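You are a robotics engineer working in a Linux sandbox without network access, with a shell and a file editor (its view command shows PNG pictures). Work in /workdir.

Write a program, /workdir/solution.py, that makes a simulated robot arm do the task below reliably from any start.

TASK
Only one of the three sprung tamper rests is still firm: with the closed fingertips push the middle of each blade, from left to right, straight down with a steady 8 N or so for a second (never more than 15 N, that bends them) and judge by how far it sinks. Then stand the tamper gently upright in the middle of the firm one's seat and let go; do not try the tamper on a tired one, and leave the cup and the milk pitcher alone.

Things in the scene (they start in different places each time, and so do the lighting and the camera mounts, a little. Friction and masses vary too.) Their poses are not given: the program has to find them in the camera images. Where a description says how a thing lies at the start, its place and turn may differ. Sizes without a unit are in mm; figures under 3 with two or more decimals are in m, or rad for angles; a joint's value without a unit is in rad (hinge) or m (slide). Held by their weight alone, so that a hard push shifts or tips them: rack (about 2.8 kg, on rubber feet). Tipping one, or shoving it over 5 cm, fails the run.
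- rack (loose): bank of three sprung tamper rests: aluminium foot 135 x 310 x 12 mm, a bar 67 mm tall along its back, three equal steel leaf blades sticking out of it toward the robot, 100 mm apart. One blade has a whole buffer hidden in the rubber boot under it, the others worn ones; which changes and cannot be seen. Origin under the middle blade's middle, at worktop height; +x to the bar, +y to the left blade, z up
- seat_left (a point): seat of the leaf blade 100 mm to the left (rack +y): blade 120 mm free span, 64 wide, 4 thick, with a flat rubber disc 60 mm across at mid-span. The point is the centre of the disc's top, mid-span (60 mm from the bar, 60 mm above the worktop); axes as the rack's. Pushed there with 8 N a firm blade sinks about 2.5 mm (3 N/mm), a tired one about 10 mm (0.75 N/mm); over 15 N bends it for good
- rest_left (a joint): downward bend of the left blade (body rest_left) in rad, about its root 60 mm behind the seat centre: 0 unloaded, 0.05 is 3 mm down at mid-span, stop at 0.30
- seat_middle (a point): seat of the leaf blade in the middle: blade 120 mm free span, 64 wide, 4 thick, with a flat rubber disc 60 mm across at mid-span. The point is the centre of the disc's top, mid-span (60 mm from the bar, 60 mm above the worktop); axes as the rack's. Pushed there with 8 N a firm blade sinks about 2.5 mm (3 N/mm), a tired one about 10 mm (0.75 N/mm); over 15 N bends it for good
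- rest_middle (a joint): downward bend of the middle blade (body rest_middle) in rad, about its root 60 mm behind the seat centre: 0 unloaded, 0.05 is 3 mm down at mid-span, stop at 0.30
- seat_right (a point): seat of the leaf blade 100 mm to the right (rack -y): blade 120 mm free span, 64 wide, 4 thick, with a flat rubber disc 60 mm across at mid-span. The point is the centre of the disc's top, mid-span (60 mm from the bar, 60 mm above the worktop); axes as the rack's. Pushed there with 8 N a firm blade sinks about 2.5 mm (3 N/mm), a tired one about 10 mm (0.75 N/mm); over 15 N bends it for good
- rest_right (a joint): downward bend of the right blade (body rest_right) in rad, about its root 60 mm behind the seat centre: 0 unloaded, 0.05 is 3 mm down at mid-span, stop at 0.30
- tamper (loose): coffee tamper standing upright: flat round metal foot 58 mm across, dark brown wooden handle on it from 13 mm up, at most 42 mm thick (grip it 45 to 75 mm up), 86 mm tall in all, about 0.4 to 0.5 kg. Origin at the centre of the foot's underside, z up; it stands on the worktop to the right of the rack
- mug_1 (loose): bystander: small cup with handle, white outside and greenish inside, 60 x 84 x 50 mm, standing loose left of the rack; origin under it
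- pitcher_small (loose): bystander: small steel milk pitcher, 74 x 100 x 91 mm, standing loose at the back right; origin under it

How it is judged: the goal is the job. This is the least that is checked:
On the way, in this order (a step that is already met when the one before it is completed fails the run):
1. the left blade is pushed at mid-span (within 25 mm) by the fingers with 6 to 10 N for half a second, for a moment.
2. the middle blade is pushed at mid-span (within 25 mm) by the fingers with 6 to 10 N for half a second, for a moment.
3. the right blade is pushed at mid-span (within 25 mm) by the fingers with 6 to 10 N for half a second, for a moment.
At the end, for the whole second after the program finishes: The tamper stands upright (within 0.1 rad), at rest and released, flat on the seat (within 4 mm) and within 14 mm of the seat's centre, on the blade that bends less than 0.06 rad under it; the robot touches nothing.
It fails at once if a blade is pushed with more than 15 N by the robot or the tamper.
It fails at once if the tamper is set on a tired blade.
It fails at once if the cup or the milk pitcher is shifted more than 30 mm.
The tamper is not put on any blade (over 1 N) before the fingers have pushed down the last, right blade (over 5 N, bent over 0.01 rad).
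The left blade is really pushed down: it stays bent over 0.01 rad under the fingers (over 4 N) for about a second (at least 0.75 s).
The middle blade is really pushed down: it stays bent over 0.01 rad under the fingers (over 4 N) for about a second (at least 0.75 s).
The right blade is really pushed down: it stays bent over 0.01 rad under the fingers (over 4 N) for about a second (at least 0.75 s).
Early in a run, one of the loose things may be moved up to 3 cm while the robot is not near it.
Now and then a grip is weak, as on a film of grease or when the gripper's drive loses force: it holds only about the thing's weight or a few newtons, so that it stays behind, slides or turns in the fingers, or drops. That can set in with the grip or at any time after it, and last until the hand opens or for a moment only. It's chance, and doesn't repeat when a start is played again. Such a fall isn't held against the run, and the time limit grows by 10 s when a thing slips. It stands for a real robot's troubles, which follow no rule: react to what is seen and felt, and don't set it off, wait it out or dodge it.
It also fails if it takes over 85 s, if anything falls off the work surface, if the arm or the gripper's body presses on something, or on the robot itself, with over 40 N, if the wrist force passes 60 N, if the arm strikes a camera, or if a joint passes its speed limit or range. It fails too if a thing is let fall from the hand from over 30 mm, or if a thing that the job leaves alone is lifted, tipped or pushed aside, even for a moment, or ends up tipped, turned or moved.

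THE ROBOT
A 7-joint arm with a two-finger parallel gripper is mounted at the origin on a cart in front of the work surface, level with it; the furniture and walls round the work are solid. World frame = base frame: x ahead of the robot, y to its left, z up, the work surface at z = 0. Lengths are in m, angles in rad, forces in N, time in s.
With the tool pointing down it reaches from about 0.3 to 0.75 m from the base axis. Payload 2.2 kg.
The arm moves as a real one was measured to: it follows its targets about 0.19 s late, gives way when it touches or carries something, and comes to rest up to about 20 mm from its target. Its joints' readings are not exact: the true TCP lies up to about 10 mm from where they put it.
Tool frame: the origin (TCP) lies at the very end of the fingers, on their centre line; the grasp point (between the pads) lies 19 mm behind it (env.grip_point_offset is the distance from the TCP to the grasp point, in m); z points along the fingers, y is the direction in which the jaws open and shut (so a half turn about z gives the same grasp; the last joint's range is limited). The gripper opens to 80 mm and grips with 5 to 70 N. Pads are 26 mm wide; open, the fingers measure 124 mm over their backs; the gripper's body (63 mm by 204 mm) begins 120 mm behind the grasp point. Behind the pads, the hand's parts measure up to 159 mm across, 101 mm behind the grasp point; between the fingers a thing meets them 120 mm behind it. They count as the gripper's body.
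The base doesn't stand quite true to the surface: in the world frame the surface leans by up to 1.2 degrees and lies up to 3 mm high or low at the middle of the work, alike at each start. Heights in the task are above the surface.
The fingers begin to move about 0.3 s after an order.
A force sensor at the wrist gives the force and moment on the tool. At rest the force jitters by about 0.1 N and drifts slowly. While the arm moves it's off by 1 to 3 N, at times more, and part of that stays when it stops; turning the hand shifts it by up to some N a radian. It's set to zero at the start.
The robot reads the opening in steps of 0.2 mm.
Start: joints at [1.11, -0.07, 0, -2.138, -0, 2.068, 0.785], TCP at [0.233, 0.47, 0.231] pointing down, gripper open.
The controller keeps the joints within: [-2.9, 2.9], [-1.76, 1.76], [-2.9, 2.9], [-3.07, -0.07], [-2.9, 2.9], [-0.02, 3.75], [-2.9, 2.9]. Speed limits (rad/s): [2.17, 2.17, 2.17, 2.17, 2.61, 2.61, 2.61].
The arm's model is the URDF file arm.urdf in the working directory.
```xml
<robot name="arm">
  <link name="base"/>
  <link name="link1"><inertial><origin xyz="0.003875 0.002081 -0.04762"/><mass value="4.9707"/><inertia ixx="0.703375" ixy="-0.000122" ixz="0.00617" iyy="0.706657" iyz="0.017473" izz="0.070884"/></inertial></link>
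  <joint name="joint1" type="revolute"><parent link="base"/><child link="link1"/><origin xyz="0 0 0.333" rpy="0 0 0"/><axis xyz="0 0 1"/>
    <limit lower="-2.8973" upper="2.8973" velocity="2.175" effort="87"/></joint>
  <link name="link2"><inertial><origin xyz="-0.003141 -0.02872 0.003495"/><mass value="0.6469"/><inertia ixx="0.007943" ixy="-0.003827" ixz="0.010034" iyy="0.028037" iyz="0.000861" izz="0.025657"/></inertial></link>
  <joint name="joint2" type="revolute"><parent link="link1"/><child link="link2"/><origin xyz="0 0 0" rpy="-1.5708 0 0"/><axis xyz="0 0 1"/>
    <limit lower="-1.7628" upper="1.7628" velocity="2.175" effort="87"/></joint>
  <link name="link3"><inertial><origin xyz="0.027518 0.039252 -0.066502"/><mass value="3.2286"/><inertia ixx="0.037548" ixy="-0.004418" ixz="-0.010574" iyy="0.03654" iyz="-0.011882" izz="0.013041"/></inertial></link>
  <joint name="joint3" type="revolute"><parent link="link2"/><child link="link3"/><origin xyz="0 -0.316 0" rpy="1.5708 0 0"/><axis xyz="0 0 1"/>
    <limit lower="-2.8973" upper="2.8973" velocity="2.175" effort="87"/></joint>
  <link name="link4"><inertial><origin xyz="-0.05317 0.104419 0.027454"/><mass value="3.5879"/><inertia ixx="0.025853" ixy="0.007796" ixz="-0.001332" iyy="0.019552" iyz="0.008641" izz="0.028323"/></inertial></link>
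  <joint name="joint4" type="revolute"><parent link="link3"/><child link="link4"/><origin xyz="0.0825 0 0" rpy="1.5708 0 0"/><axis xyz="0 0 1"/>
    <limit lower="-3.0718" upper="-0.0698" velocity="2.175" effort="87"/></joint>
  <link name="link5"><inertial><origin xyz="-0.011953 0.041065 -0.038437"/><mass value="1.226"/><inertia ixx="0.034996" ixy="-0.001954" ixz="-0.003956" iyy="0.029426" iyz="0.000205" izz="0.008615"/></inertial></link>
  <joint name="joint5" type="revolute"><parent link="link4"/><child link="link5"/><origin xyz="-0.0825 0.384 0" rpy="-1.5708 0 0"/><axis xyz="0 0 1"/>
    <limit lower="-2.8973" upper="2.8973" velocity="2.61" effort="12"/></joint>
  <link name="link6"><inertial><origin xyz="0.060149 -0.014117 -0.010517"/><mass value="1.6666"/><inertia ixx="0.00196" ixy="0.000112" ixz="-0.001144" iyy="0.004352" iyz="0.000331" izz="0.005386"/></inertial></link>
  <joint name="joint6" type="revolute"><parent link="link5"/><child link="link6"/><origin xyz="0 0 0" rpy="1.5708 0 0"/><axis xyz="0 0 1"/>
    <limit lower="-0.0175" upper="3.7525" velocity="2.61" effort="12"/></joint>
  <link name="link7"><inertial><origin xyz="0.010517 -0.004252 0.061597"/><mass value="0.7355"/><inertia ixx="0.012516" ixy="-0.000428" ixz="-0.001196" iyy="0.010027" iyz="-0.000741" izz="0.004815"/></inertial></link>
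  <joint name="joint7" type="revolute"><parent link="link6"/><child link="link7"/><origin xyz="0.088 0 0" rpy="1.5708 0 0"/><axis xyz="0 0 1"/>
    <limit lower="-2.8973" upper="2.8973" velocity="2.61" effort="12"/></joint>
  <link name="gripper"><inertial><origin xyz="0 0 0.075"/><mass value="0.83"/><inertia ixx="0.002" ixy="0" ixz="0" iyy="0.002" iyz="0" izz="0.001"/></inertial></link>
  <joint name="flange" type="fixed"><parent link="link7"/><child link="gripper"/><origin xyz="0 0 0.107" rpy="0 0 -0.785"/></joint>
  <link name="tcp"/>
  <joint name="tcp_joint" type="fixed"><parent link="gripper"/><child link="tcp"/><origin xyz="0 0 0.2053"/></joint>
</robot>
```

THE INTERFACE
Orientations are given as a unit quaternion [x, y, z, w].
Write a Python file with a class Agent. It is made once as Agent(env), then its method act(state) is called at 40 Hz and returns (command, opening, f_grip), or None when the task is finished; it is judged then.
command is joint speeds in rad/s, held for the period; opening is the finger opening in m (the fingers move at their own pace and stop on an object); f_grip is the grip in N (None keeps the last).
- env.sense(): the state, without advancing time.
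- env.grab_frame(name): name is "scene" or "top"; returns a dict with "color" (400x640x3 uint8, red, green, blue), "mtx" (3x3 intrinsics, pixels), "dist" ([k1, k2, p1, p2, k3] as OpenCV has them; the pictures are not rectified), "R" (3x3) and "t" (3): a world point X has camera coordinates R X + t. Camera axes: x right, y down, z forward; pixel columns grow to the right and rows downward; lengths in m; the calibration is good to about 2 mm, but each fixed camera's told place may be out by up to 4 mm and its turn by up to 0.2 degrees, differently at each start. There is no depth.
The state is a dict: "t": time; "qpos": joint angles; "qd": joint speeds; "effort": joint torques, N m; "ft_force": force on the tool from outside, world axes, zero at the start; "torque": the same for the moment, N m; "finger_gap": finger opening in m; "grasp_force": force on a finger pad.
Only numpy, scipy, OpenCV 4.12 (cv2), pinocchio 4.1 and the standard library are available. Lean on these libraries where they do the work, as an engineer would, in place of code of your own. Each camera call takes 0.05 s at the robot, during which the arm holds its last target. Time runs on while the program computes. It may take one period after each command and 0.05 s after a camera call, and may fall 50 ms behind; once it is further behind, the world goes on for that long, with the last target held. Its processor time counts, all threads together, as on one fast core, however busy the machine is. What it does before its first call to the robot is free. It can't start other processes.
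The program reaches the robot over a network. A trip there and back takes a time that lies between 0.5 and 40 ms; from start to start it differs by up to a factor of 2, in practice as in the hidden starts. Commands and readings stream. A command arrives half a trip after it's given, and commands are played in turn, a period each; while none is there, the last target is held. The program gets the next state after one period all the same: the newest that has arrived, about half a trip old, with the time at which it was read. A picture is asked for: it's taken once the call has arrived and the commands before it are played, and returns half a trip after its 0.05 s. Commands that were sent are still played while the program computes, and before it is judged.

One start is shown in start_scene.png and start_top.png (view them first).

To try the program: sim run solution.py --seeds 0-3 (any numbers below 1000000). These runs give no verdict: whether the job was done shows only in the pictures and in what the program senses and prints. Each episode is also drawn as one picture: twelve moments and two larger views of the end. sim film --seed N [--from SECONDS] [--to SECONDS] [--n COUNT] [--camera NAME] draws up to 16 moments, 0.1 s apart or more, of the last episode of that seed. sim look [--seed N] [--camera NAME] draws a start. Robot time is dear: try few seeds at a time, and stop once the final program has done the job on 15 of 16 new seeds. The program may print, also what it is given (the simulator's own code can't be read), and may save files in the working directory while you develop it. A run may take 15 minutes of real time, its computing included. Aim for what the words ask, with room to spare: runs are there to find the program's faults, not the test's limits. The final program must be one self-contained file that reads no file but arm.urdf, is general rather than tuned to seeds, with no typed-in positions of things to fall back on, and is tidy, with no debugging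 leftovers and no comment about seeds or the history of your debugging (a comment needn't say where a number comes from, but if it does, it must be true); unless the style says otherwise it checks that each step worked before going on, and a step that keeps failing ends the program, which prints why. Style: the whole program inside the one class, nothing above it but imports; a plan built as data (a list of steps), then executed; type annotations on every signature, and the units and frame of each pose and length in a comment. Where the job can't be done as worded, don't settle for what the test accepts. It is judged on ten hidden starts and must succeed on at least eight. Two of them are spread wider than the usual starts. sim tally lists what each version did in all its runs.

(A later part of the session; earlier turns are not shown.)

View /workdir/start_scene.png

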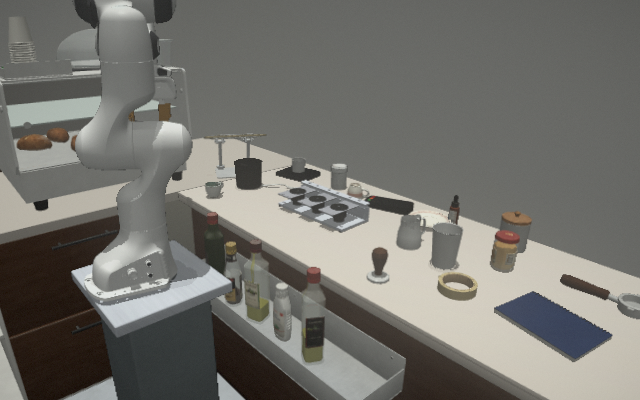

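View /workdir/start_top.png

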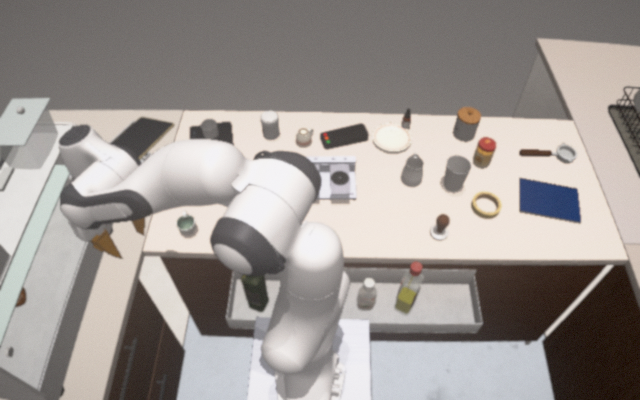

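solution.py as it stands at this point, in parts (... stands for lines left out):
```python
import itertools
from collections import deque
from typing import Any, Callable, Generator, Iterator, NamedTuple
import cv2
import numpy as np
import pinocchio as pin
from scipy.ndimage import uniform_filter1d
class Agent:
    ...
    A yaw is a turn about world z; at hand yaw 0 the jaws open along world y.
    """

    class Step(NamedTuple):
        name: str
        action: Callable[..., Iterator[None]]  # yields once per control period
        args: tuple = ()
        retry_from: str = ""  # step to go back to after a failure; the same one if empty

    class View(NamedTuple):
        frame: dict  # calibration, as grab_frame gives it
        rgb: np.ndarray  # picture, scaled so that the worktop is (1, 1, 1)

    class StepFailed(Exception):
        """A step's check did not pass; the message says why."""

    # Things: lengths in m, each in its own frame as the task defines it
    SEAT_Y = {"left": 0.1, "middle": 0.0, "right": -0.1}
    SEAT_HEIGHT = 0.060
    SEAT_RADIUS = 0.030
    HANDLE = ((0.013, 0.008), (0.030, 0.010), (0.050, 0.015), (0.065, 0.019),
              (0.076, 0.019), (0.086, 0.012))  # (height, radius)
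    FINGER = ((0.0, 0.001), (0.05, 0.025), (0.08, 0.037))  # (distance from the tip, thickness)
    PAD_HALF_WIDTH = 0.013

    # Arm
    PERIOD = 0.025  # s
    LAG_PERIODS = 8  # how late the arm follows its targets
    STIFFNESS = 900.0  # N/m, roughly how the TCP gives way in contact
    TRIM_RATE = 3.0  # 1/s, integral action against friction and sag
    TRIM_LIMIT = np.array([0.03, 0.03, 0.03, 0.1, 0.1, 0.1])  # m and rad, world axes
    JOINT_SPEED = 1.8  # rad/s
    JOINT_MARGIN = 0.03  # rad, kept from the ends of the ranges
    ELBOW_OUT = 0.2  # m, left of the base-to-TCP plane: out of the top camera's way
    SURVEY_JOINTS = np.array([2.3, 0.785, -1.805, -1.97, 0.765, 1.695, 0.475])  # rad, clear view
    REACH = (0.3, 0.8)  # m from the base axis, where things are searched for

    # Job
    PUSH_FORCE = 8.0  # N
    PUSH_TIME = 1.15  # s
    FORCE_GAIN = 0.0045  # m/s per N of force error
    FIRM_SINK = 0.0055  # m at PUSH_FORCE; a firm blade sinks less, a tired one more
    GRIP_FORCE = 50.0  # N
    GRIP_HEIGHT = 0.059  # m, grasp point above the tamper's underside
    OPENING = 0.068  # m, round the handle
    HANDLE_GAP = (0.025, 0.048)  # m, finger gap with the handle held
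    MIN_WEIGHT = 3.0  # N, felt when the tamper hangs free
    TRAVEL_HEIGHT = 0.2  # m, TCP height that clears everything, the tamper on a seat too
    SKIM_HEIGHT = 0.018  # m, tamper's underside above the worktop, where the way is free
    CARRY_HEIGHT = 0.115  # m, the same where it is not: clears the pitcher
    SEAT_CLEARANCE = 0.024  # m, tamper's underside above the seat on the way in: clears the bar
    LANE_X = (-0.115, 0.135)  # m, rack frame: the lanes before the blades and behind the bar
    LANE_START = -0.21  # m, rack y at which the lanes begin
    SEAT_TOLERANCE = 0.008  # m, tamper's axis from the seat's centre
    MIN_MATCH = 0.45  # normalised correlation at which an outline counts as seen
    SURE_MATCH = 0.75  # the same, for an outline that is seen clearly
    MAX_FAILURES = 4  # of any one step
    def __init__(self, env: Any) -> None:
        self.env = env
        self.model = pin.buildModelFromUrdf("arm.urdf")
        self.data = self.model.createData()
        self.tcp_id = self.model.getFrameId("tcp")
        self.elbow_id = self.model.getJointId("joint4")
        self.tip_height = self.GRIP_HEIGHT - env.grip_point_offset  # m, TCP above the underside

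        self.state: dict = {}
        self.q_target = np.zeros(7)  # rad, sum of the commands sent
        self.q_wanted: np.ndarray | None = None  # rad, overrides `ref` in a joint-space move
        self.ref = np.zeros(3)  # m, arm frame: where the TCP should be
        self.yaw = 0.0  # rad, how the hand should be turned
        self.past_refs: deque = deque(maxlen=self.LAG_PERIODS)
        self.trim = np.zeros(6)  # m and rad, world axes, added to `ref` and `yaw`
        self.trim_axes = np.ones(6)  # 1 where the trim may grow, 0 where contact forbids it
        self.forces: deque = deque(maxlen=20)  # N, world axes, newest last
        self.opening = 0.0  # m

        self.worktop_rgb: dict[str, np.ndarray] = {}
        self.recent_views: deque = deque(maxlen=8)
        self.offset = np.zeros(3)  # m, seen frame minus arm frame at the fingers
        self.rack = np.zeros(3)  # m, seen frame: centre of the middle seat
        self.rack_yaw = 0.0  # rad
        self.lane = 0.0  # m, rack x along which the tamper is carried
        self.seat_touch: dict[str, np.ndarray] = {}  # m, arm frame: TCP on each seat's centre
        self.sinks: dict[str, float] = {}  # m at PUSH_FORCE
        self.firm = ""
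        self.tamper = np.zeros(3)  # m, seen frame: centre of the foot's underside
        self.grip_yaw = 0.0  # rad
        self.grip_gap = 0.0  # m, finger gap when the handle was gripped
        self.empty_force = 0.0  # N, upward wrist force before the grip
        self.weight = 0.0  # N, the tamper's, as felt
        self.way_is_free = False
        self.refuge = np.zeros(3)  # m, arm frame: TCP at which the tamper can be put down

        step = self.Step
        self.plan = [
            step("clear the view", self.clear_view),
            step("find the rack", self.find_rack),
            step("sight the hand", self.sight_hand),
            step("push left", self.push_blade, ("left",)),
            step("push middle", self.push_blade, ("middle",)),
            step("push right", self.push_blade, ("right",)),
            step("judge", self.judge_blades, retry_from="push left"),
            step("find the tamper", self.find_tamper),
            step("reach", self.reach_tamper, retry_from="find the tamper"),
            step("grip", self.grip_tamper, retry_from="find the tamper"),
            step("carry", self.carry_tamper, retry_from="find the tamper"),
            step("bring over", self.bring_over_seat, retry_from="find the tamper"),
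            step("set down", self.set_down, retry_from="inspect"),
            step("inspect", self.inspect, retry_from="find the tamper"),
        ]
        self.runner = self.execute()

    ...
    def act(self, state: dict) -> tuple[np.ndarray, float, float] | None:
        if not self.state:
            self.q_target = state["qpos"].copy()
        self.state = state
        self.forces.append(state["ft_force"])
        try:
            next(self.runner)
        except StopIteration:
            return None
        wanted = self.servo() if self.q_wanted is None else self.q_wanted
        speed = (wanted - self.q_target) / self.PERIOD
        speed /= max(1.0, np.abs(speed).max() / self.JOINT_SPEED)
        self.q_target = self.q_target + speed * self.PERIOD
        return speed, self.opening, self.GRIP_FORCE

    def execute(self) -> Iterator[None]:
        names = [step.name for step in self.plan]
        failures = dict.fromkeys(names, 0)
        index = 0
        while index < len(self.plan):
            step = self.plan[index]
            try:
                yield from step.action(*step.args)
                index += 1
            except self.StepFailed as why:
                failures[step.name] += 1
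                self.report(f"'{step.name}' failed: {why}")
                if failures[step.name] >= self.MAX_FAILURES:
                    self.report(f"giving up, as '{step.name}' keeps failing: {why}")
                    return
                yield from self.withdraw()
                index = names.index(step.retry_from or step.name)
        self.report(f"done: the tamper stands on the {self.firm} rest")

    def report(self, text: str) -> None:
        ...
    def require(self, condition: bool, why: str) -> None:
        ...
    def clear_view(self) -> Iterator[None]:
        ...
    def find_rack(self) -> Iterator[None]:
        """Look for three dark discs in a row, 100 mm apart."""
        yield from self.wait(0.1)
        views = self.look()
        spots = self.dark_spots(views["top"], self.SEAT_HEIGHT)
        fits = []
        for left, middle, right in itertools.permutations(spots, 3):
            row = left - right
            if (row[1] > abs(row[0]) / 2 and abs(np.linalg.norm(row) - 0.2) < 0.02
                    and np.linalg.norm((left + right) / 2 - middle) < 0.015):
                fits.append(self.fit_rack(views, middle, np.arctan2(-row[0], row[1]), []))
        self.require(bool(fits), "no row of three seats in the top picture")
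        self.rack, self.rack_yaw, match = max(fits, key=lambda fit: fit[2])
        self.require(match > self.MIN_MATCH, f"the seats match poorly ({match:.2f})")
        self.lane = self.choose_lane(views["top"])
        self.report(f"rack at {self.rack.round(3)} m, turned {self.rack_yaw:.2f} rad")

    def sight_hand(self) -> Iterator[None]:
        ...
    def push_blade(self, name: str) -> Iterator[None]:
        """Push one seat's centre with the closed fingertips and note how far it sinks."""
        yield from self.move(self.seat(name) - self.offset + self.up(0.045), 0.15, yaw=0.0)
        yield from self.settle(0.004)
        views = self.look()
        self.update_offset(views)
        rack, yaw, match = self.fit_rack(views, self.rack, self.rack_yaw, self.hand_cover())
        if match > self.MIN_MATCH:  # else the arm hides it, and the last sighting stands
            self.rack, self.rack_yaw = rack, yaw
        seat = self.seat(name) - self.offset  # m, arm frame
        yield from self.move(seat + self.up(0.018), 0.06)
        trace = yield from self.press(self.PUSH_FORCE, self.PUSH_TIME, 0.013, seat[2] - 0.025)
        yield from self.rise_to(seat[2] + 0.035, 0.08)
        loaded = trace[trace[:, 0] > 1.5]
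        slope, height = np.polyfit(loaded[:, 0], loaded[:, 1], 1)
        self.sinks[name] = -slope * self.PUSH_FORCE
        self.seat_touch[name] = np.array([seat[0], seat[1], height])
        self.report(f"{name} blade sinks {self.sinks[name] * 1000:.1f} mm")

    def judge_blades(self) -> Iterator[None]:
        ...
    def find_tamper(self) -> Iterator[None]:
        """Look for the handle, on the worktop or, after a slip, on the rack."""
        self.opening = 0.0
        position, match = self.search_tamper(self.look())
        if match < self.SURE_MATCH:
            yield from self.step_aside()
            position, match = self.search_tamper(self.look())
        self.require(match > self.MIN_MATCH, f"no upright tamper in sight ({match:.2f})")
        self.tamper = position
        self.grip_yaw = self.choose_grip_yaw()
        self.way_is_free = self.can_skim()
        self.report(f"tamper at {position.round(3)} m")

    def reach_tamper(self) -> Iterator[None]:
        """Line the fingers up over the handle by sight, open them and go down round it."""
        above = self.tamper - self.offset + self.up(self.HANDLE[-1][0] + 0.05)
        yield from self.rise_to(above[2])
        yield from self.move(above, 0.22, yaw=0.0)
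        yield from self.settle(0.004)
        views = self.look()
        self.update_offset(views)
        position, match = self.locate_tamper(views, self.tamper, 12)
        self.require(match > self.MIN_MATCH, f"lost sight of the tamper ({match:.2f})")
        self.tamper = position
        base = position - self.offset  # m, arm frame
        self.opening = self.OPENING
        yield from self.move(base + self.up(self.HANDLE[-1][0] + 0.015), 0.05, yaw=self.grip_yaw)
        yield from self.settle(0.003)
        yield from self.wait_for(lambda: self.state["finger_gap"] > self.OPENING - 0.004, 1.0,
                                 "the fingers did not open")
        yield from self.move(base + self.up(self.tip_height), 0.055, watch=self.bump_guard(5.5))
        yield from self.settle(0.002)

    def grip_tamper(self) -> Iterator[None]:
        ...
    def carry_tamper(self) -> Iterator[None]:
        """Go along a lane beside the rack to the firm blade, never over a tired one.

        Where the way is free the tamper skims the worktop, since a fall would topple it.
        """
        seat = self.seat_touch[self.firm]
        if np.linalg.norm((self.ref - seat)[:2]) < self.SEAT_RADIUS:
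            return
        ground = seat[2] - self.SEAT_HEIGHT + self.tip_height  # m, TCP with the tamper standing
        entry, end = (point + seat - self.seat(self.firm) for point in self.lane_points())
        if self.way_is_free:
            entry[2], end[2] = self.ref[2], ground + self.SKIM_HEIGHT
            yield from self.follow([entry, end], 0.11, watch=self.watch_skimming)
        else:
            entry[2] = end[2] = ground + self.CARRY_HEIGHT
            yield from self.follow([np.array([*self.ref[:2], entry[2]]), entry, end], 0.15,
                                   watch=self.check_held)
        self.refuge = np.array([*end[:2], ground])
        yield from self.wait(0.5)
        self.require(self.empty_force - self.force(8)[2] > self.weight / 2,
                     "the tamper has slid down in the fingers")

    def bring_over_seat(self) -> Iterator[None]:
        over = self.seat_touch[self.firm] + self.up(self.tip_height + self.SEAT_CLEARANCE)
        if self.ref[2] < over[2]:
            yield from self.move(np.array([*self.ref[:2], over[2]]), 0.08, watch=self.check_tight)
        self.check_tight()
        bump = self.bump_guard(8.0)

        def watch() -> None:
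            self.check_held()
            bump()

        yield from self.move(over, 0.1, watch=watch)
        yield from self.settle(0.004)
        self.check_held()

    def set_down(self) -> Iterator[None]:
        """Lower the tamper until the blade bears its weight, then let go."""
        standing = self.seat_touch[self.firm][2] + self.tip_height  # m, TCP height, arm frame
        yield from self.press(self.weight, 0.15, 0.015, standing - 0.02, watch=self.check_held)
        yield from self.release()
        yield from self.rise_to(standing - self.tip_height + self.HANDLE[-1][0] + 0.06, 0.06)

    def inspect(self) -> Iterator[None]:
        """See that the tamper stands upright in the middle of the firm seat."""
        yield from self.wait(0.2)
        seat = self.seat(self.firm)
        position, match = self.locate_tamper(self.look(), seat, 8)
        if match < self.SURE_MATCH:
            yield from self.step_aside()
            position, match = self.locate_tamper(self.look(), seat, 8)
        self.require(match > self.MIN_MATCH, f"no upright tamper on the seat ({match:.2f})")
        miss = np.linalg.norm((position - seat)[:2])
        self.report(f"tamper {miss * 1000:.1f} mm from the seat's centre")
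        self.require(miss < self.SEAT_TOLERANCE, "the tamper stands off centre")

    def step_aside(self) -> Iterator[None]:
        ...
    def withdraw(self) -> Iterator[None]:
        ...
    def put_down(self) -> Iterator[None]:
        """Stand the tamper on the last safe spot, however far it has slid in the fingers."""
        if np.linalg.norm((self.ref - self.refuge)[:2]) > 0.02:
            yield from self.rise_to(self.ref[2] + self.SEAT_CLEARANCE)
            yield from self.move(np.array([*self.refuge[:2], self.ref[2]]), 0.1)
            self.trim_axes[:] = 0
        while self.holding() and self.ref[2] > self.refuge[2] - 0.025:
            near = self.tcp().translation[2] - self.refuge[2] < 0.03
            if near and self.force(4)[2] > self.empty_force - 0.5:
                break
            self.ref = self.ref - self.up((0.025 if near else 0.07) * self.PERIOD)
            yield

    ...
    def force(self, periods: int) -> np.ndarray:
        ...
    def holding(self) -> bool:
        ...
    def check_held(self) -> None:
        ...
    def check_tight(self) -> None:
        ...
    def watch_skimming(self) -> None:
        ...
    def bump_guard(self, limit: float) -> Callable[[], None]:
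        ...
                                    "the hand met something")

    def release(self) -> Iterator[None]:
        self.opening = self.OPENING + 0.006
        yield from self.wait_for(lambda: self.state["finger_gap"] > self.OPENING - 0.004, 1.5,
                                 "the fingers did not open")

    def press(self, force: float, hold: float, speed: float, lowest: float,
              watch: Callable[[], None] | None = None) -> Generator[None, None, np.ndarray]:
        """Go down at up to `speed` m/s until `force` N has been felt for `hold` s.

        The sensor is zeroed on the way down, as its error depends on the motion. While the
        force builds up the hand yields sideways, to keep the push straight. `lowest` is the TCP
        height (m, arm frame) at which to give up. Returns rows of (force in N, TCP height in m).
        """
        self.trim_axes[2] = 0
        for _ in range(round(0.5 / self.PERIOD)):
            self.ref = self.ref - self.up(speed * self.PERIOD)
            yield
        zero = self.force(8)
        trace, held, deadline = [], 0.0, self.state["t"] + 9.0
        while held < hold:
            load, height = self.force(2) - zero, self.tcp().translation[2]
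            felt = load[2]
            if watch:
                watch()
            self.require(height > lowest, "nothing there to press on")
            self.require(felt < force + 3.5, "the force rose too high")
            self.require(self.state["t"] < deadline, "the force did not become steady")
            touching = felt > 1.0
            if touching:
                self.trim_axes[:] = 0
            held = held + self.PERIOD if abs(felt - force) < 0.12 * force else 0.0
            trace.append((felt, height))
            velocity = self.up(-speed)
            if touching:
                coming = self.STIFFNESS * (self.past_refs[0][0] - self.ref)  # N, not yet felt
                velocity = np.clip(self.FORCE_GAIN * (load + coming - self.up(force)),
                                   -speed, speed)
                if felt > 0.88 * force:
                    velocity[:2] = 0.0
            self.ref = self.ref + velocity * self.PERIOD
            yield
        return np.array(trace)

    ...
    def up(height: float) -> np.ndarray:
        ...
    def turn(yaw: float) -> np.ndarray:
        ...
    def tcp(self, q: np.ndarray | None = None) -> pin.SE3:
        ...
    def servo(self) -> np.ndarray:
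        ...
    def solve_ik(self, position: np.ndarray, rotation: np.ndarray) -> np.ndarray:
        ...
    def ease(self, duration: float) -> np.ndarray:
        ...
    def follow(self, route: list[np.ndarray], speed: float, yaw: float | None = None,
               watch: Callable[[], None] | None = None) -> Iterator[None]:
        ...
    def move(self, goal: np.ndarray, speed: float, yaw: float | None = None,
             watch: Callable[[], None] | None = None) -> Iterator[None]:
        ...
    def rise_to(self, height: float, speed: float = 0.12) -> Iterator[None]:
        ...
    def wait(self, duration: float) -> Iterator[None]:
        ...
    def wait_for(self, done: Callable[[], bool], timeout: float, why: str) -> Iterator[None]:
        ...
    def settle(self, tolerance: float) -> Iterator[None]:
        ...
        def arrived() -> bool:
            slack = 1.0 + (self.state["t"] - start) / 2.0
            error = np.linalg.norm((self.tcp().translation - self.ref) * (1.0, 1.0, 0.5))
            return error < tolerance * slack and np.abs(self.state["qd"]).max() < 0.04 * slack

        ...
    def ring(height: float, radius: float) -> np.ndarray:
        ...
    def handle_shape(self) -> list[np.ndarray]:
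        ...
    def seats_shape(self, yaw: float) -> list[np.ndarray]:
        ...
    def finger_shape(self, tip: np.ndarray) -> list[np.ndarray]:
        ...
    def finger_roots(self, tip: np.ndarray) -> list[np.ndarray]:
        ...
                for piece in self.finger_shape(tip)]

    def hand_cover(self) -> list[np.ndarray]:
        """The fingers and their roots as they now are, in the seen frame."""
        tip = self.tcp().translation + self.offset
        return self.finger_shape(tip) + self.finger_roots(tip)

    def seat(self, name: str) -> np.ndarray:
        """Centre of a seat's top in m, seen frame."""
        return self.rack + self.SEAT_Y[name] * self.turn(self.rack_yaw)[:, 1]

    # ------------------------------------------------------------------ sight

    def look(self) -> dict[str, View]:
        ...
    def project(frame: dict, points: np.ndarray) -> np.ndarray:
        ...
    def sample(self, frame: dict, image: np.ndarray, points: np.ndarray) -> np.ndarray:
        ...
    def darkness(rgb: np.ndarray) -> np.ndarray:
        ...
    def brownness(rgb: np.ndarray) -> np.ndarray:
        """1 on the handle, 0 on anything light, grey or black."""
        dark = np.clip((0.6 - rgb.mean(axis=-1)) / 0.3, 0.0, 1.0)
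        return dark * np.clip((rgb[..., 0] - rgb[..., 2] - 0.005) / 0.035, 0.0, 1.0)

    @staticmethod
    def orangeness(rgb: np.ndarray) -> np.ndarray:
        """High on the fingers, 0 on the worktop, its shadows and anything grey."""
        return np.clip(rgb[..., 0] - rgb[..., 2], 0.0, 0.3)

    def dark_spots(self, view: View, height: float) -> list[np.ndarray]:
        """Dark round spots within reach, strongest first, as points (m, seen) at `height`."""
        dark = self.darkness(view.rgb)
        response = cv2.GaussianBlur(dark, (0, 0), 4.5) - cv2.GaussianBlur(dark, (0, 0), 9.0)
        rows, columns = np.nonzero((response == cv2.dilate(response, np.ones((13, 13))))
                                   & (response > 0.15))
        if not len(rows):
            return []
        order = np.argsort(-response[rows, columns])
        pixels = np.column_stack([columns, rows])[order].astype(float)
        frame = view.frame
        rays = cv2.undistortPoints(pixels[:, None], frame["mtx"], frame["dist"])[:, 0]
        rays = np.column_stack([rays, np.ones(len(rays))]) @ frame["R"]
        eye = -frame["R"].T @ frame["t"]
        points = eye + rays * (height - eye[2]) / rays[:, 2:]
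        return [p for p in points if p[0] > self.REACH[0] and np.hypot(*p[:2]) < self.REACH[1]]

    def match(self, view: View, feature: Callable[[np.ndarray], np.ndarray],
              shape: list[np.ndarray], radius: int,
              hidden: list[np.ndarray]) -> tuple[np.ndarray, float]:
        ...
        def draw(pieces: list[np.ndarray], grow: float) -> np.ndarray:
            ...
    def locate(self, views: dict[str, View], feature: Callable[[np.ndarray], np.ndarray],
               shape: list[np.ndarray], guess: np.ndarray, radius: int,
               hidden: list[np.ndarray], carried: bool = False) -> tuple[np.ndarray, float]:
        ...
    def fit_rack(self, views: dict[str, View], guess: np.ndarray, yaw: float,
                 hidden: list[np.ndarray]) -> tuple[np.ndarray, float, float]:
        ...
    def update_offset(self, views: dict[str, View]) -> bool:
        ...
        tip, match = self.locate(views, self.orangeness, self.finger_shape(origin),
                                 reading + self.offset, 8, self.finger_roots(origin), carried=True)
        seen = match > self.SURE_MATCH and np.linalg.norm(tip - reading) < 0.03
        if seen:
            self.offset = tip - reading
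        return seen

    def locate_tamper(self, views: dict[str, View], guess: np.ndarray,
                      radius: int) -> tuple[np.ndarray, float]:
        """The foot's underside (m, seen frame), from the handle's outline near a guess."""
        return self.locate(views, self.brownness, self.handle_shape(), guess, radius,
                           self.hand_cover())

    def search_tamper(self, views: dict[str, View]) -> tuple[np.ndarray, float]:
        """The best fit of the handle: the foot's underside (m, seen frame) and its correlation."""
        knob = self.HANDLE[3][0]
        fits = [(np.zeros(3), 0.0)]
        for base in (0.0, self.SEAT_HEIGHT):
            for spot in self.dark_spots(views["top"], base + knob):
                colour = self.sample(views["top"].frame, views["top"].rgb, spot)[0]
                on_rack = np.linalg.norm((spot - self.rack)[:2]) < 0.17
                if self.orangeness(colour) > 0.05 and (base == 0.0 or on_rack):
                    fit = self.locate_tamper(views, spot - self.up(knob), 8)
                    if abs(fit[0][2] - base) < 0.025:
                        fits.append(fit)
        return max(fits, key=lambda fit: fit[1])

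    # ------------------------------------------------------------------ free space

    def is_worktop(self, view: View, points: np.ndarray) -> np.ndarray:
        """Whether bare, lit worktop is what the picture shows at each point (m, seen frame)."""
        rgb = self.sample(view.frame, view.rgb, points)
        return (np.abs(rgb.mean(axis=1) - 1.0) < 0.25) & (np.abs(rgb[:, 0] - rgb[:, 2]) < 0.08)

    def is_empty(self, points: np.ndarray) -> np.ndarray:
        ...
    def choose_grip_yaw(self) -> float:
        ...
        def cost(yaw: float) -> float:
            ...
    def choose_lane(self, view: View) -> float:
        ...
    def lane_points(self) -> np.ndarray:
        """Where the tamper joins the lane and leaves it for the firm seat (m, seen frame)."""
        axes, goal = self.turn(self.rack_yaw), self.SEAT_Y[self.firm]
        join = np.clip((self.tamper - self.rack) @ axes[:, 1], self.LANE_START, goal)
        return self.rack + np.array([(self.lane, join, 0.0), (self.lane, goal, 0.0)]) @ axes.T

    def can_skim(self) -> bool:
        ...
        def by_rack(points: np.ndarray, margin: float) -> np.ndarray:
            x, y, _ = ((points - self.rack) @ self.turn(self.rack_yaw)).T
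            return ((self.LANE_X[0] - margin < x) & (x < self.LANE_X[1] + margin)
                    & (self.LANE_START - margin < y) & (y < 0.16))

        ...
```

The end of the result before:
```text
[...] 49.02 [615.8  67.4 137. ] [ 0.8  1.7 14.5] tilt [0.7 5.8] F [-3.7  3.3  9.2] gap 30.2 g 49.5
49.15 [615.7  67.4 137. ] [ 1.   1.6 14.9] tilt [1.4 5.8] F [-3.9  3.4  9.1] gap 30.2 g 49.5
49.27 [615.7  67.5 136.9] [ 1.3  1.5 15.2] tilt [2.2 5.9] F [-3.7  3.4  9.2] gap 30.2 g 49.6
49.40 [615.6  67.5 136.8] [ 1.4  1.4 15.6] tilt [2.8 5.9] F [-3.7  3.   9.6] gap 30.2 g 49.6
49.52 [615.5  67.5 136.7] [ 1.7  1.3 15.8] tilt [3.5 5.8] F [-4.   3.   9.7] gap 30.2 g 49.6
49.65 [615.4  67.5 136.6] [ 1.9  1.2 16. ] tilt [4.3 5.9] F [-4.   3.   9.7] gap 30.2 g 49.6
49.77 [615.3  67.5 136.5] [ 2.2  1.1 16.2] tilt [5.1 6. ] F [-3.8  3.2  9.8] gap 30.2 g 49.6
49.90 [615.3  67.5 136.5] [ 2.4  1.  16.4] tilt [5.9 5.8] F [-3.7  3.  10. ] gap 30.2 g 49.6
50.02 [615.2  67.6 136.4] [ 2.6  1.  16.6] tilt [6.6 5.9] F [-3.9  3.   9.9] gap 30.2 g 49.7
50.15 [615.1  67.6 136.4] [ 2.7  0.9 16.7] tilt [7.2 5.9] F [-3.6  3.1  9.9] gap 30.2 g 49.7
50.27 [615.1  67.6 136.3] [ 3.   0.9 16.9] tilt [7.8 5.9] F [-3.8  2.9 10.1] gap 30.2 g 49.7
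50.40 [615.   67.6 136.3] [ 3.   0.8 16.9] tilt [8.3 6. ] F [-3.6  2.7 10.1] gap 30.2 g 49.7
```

```bash
cd /workdir; cat > off5.py <<'E'
import pickle,numpy as np,cv2
from solution import Agent
np.set_printoptions(precision=3,suppress=True)
class Env:
    grip_point_offset=.0189
    def grab_frame(s,n): return s.F[n]
fr,_=pickle.load(open('data/r1799226297.581_1943.pkl','rb')); e=Env(); a=Agent(e); e.F=fr[0][1]; a.look()
st,F,a.offset,a.rack,a.rack_yaw,_=fr[-1]; e.F=F;a.state=st; v=a.look()
for p in a.dark_spots(v['top'],.065): print(p,a.sample(v['top'].frame,v['top'].rgb,p), a.locate_tamper(v,p-[0,0,.065],8))
print(a.locate_tamper(v,np.array([.645,-.1,-.003]),8), a.search_tamper(v))
r=[]
for x in v.values():
    u=a.project(x.frame,np.array([.645,-.1,.04]))[0]
    r.append(cv2.resize(np.vstack([cv2.getRectSubPix(x.frame['color'][...,::-1].copy(),(70,50),tuple(u)),cv2.getRectSubPix(np.dstack([(a.brownness(x.rgb)*255).astype(np.uint8)]*3),(70,50),tuple(u))]),None,fx=7,fy=7,interpolation=0))
cv2.imwrite('z.png',np.hstack(r))
E
python3 off5.py
```

View /workdir/z.png

```text
[ 0.785 -0.054  0.065] [[0.281 0.291 0.287]] (array([ 0.859, -0.019, -0.063]), 0.33683690428733826)
[ 0.486 -0.155  0.065] [[0.522 0.507 0.509]] (array([ 0.513, -0.158, -0.021]), 0.1962546557188034)
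[ 0.514 -0.06   0.065] [[0.539 0.533 0.537]] (array([ 0.512, -0.059, -0.017]), 0.1694939285516739)
[0.539 0.036 0.065] [[0.425 0.423 0.421]] (array([0.526, 0.033, 0.017]), 0.17960217595100403)
[0.647 0.418 0.065] [[0.263 0.264 0.25 ]] (array([ 0.643,  0.402, -0.001]), 0.2491348534822464)
[0.543 0.412 0.065] [[0.289 0.282 0.282]] (array([ 0.599,  0.47 , -0.067]), 0.2587222158908844)
(array([ 0.647, -0.094, -0.005]), 0.7138158679008484) (array([0., 0., 0.]), 0.0)
```

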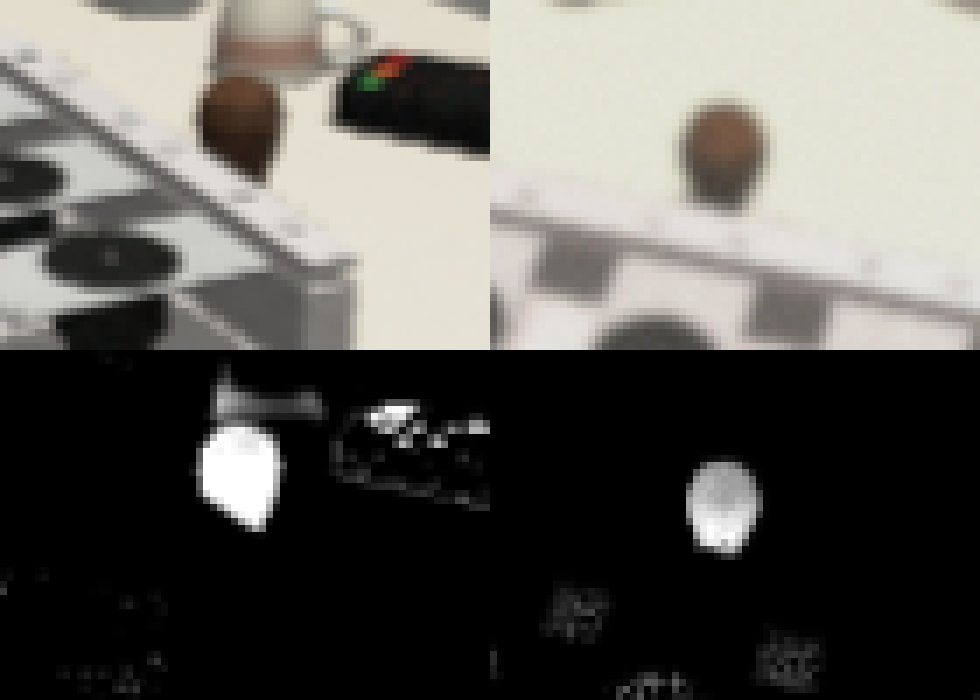

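```bash
cd /workdir; mv data/r*.pkl old/; python3 - <<'E'
s=open('solution.py').read()
def rep(a,b):
    global s
    assert s.count(a)==1,(s.count(a),a)
    s=s.replace(a,b)
def between(a,b,new):
    global s
    i=s.index(a); j=s.index(b,i); s=s[:i]+new+s[j:]
rep('''    def dark_spots(self, view: View, height: float) -> list[np.ndarray]:
        """Dark round spots within reach, strongest first, as points (m, seen) at `height`."""
        dark = self.darkness(view.rgb)
        response = cv2.GaussianBlur(dark, (0, 0), 4.5) - cv2.GaussianBlur(dark, (0, 0), 9.0)''','''    def find_spots(self, view: View, feature: Callable[[np.ndarray], np.ndarray],
                   height: float) -> list[np.ndarray]:
        """Round spots within reach, strongest first, as points (m, seen frame) at `height`."""
        image = feature(view.rgb)
        response = cv2.GaussianBlur(image, (0, 0), 4.5) - cv2.GaussianBlur(image, (0, 0), 9.0)''')
rep("response > 0.15","response > 0.06")
rep('self.dark_spots(views["top"], self.SEAT_HEIGHT)','self.find_spots(views["top"], self.darkness, self.SEAT_HEIGHT)[:16]')
between("    def locate_tamper","    # ------------------------------------------------------------------ free",'''    def locate_tamper(self, views: dict[str, View], guess: np.ndarray,
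                      radius: int) -> tuple[np.ndarray, float]:
        """The foot's underside (m, seen frame), from the handle's outline near a guess."""
        hidden = self.hand_cover()
        x, y, _ = self.on_rack(guess)
        if x > self.BAR[0][1] and y > self.BAR[1][0]:
            hidden.append(self.bar_shape())
        return self.locate(views, self.brownness, self.handle_shape(), guess, radius, hidden)

    def search_tamper(self, views: dict[str, View]) -> tuple[np.ndarray, float]:
        """The best fit of the handle: the foot's underside (m, seen frame) and its correlation."""
        fits = [(np.zeros(3), 0.0)]
        for base in (0.0, self.SEAT_HEIGHT):
            for spot in self.find_spots(views["top"], self.brownness, base + self.KNOB_HEIGHT)[:8]:
                if base == 0.0 or np.linalg.norm(self.on_rack(spot)[:2]) < 0.17:
                    fit = self.locate_tamper(views, spot - self.up(self.KNOB_HEIGHT), 8)
                    if abs(fit[0][2] - base) < 0.025:
                        fits.append(fit)
        return max(fits, key=lambda fit: fit[1])

''')
rep('''    def seat(self''','''    def bar_shape(self) -> np.ndarray:
        """The corners of the rack's bar in the seen frame."""
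        corners = np.array(list(itertools.product(*self.BAR))) - self.up(self.SEAT_HEIGHT)
        return self.rack + corners @ self.turn(self.rack_yaw).T

    def on_rack(self, points: np.ndarray) -> np.ndarray:
        """Points of the seen frame in m along the rack's axes, from the middle seat."""
        return (points - self.rack) @ self.turn(self.rack_yaw)

    def seat(self''')
rep("((points - self.rack) @ self.turn(self.rack_yaw)).T","self.on_rack(points).T")
rep("np.clip((self.tamper - self.rack) @ axes[:, 1],","np.clip(self.on_rack(self.tamper)[1],")
rep('''    HANDLE = (''','''    BAR = ((0.06, 0.08), (-0.155, 0.155), (0.0, 0.067))  # extent along x, y and z
    KNOB_HEIGHT = 0.065  # the handle's thickest part
    HANDLE = (''')
rep("(0.6 - rgb.mean(axis=-1)) / 0.3","(0.65 - rgb.mean(axis=-1)) / 0.3")
# plan and executor
between("        self.plan = [","        self.runner",'''        again = "find the tamper"
        self.plan = [
            step("clear the view", self.clear_view),
            step("find the rack", self.find_rack),
            step("sight the hand", self.sight_hand),
            step("push left", self.push_blade, ("left",)),
            step("push middle", self.push_blade, ("middle",)),
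            step("push right", self.push_blade, ("right",)),
            step("judge", self.judge_blades, retry_from="push left"),
            step("find the tamper", self.find_tamper),
            step("reach", self.reach_tamper, retry_from=again, skip_if=self.tamper_in_place),
            step("grip", self.grip_tamper, retry_from=again, skip_if=self.tamper_in_place),
            step("carry", self.carry_tamper, retry_from=again, skip_if=self.tamper_over_seat),
            step("bring over", self.bring_over, retry_from=again, skip_if=self.hand_is_empty),
            step("set down", self.set_down, retry_from=again, skip_if=self.hand_is_empty),
            step("inspect", self.inspect, retry_from=again),
        ]
'''.replace("self.tamper_over_seat","self.tamper_on_seat").replace("self.hand_is_empty","self.tamper_in_place"))
rep('''the same one if empty
''','''the same one if empty
        skip_if: Callable[[], bool] | None = None  # true when there is nothing for it to do
''')
rep('''                yield from step.action(*step.args)
''','''                if not (step.skip_if and step.skip_if()):
                    yield from step.action(*step.args)
''')
rep('''        self.tamper = position
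        self.grip_yaw''','''        self.tamper = position
        self.miss = np.linalg.norm((position - self.seat(self.firm))[:2])
        self.grip_yaw''')
rep('''        self.grip_yaw = 0.0''','''        self.miss = np.inf  # m, from where the tamper was found to the firm seat's centre
        self.grip_yaw = 0.0''')
rep('''    def reach_tamper''','''    def tamper_on_seat(self) -> bool:
        return self.miss < self.SEAT_RADIUS

    def tamper_in_place(self) -> bool:
        return self.miss < self.SEAT_TOLERANCE

    def reach_tamper''')
rep('''        if np.linalg.norm((self.ref - seat)[:2]) < self.SEAT_RADIUS:
            return
''','')
rep('''                     "the tamper has slid down in the fingers")
''','''                     "the tamper has slid down in the fingers")
        self.empty_force = self.force(8)[2] + self.weight
''')
between("    def bring_over_seat","    def inspect",'''    def bring_over(self) -> Iterator[None]:
        """Rise beside the rack and move in until the tamper hangs just above the firm seat."""
        standing = self.seat_touch[self.firm] + self.up(self.tip_height)  # m, TCP, arm frame
        over = standing + self.up(self.SEAT_CLEARANCE)
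        if self.ref[2] < over[2]:
            yield from self.move(np.array([*self.ref[:2], over[2]]), 0.08, watch=self.check_tight)
        self.check_tight()
        bump = self.bump_guard(8.0)

        def watch() -> None:
            if np.linalg.norm((self.tcp().translation - standing)[:2]) < self.SEAT_RADIUS:
                self.refuge = standing
                self.trim_axes[2] = 0
            self.check_held()
            bump()

        yield from self.move(over, 0.1, watch=watch)
        yield from self.settle(0.004)
        self.check_held()

    def set_down(self) -> Iterator[None]:
        """Lower the tamper until the blade bears its weight, then let go."""
        seat_height = self.seat_touch[self.firm][2]  # m, arm frame
        hanging = np.array([*self.force(8)[:2], self.empty_force - self.weight])  # N
        yield from self.press(self.weight, 0.15, 0.015, seat_height + self.tip_height - 0.02,
                              hanging, self.check_held)
        yield from self.release()
        yield from self.rise_to(seat_height + self.HANDLE[-1][0] + 0.06, 0.06)

''')
rep("def bring_over(","def bring_over(")
between("    def press(","        trace, held, deadline",'''    def press(self, force: float, hold: float, speed: float, lowest: float, zero: np.ndarray,
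              watch: Callable[[], None] | None = None) -> Generator[None, None, np.ndarray]:
        """Go down at up to `speed` m/s until `force` N has been felt for `hold` s.

        `zero` is the wrist force (N, world axes) without contact, `lowest` the TCP height (m, arm
        frame) at which to give up. While the force builds up the hand yields sideways, to keep
        the push straight. Returns rows of (force in N, TCP height in m).
        """
        self.trim_axes[2] = 0
''')
between("        trace = yield from self.press(self.PUSH_FORCE","        yield from self.rise_to(seat[2]",'''        self.trim_axes[2] = 0
        for _ in range(20):  # the sensor's error depends on the motion: zero it on the way down
            self.ref = self.ref - self.up(self.PUSH_SPEED * self.PERIOD)
            yield
        trace = yield from self.press(self.PUSH_FORCE, self.PUSH_TIME, self.PUSH_SPEED,
                                      seat[2] - 0.025, self.force(8))
''')
rep('''    PUSH_TIME =''','''    PUSH_SPEED = 0.013  # m/s
    PUSH_TIME =''')
rep('''            error = np.linalg.norm((self.tcp().translation - self.ref) * (1.0, 1.0, 0.5))
''','''            weights = self.trim_axes[:3] * (1.0, 1.0, 0.5)
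            error = np.linalg.norm((self.tcp().translation - self.ref) * weights)
''')
rep("self.refuge[2] < 0.03\n","self.refuge[2] < 0.038\n")
rep("self.refuge)[:2]) > 0.02:","self.refuge)[:2]) > self.SEAT_RADIUS:")
open('solution.py','w').write(s)
E
sed -i 's/bring_over_seat/bring_over/g' inject2.py
cat > off6.py <<'E'
import pickle,numpy as np,cv2,glob,io,contextlib,time
from solution import Agent
np.set_printoptions(precision=3,suppress=True)
class Env:
    grip_point_offset=.0189
    def grab_frame(s,n): return s.F[n]
seen=set()
for fn in sorted(glob.glob('old/r*.pkl'))[::-1]:
    fr,_=pickle.load(open(fn,'rb')); e=Env(); a=Agent(e); e.F=fr[0][1]; a.state=fr[0][0]
    key=e.F['top']['t'].round(5).tobytes()
    if key in seen: continue
    seen.add(key)
    t=time.process_time()
    with contextlib.redirect_stdout(io.StringIO()): list(a.find_rack())
    t=time.process_time()-t
    v=a.look(); im=a.darkness(v['top'].rgb); R=cv2.GaussianBlur(im,(0,0),4.5)-cv2.GaussianBlur(im,(0,0),9)
    o=[]
    for st,F,off,*_ in [fr[4],fr[-1]]:
        e.F=F;a.state=st;a.offset=off; p,m=a.search_tamper(a.look()); o.append(f'{p} {m:.2f}')
    print(fn[-13:],((a.rack-fr[1][3])*1e3).round(1),'resp',a.sample(v['top'].frame,R,np.array([a.seat(n) for n in a.SEAT_Y])).min().round(2),len(a.find_spots(v['top'],a.darkness,.06)),f'{t:.2f}s',*o)
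E
python3 off6.py
```

```text
.680_1947.pkl [0. 0. 0.] resp 0.33 13 0.27s [ 0.601 -0.338 -0.011] 0.96 [ 0.609 -0.147  0.051] 0.94
.586_1945.pkl [0. 0. 0.] resp 0.35 19 0.54s [ 0.51  -0.448 -0.002] 0.96 [0.615 0.071 0.061] 0.97
.581_1943.pkl [0. 0. 0.] resp 0.18 12 0.24s [ 0.476 -0.37  -0.009] 0.92 [ 0.647 -0.094 -0.005] 0.87
.570_1944.pkl [0. 0. 0.] resp 0.21 12 0.23s [ 0.426 -0.348 -0.001] 0.92 [ 0.588 -0.184  0.058] 0.89
.067_1844.pkl [0. 0. 0.] resp 0.4 13 0.26s [ 0.44  -0.433 -0.006] 0.93 [0.466 0.269 0.065] 0.71
.927_1848.pkl [0. 0. 0.] resp 0.21 9 0.24s [ 0.516 -0.473 -0.002] 0.92 [0.574 0.05  0.065] 0.93
.823_1846.pkl [0. 0. 0.] resp 0.39 11 0.24s [ 0.613 -0.249 -0.002] 0.93 [0.521 0.076 0.066] 0.95
.404_1566.pkl [0. 0. 0.] resp 0.36 14 0.24s [ 0.463 -0.427 -0.002] 0.96 [0.554 0.116 0.063] 0.94
.372_1565.pkl [0. 0. 0.] resp 0.36 15 0.22s [ 0.428 -0.231  0.005] 0.95 [0.516 0.055 0.071] 0.93
.347_1568.pkl [0. 0. 0.] resp 0.21 10 0.23s [ 0.534 -0.264  0.   ] 0.92 [ 0.627 -0.04   0.062] 0.90
.336_1572.pkl [0. 0. 0.] resp 0.38 12 0.25s [ 0.482 -0.395 -0.005] 0.93 [0.447 0.008 0.059] 0.94
.511_1422.pkl [ 0. -0.  0.] resp 0.4 19 0.43s [ 0.527 -0.384 -0.005] 0.96 [0.451 0.037 0.06 ] 0.96
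.731_1414.pkl [0. 0. 0.] resp 0.19 10 0.22s [ 0.464 -0.308  0.002] 0.91 [0.526 0.087 0.067] 0.94
.926_1385.pkl [-0.4 -0.1  0.8] resp 0.38 12 0.25s [ 0.438 -0.385 -0.005] 0.95 [ 0.532 -0.     0.062] 0.88
.433_1380.pkl [-1.3 -0.   0.8] resp 0.36 15 0.22s [ 0.464 -0.277  0.   ] 0.96 [ 0.483 -0.047  0.062] 0.97
.404_1383.pkl [-0.1 -0.1  0.9] resp 0.38 14 0.23s [ 0.553 -0.425 -0.   ] 0.88 [0.622 0.146 0.062] 0.95
.342_1381.pkl [-0.2 -0.1  0.4] resp 0.36 16 0.25s [ 0.592 -0.299  0.004] 0.97 [0.561 0.007 0.068] 0.94
.410_1265.pkl [-0.1 -0.1  0.9] resp 0.34 13 0.27s [ 0.541 -0.364 -0.002] 0.95 [0.583 0.073 0.065] 0.95
.408_1267.pkl [-1.3 -0.1  0.8] resp 0.36 12 0.28s [ 0.545 -0.334 -0.007] 0.95 [0.444 0.17  0.063] 0.94
```

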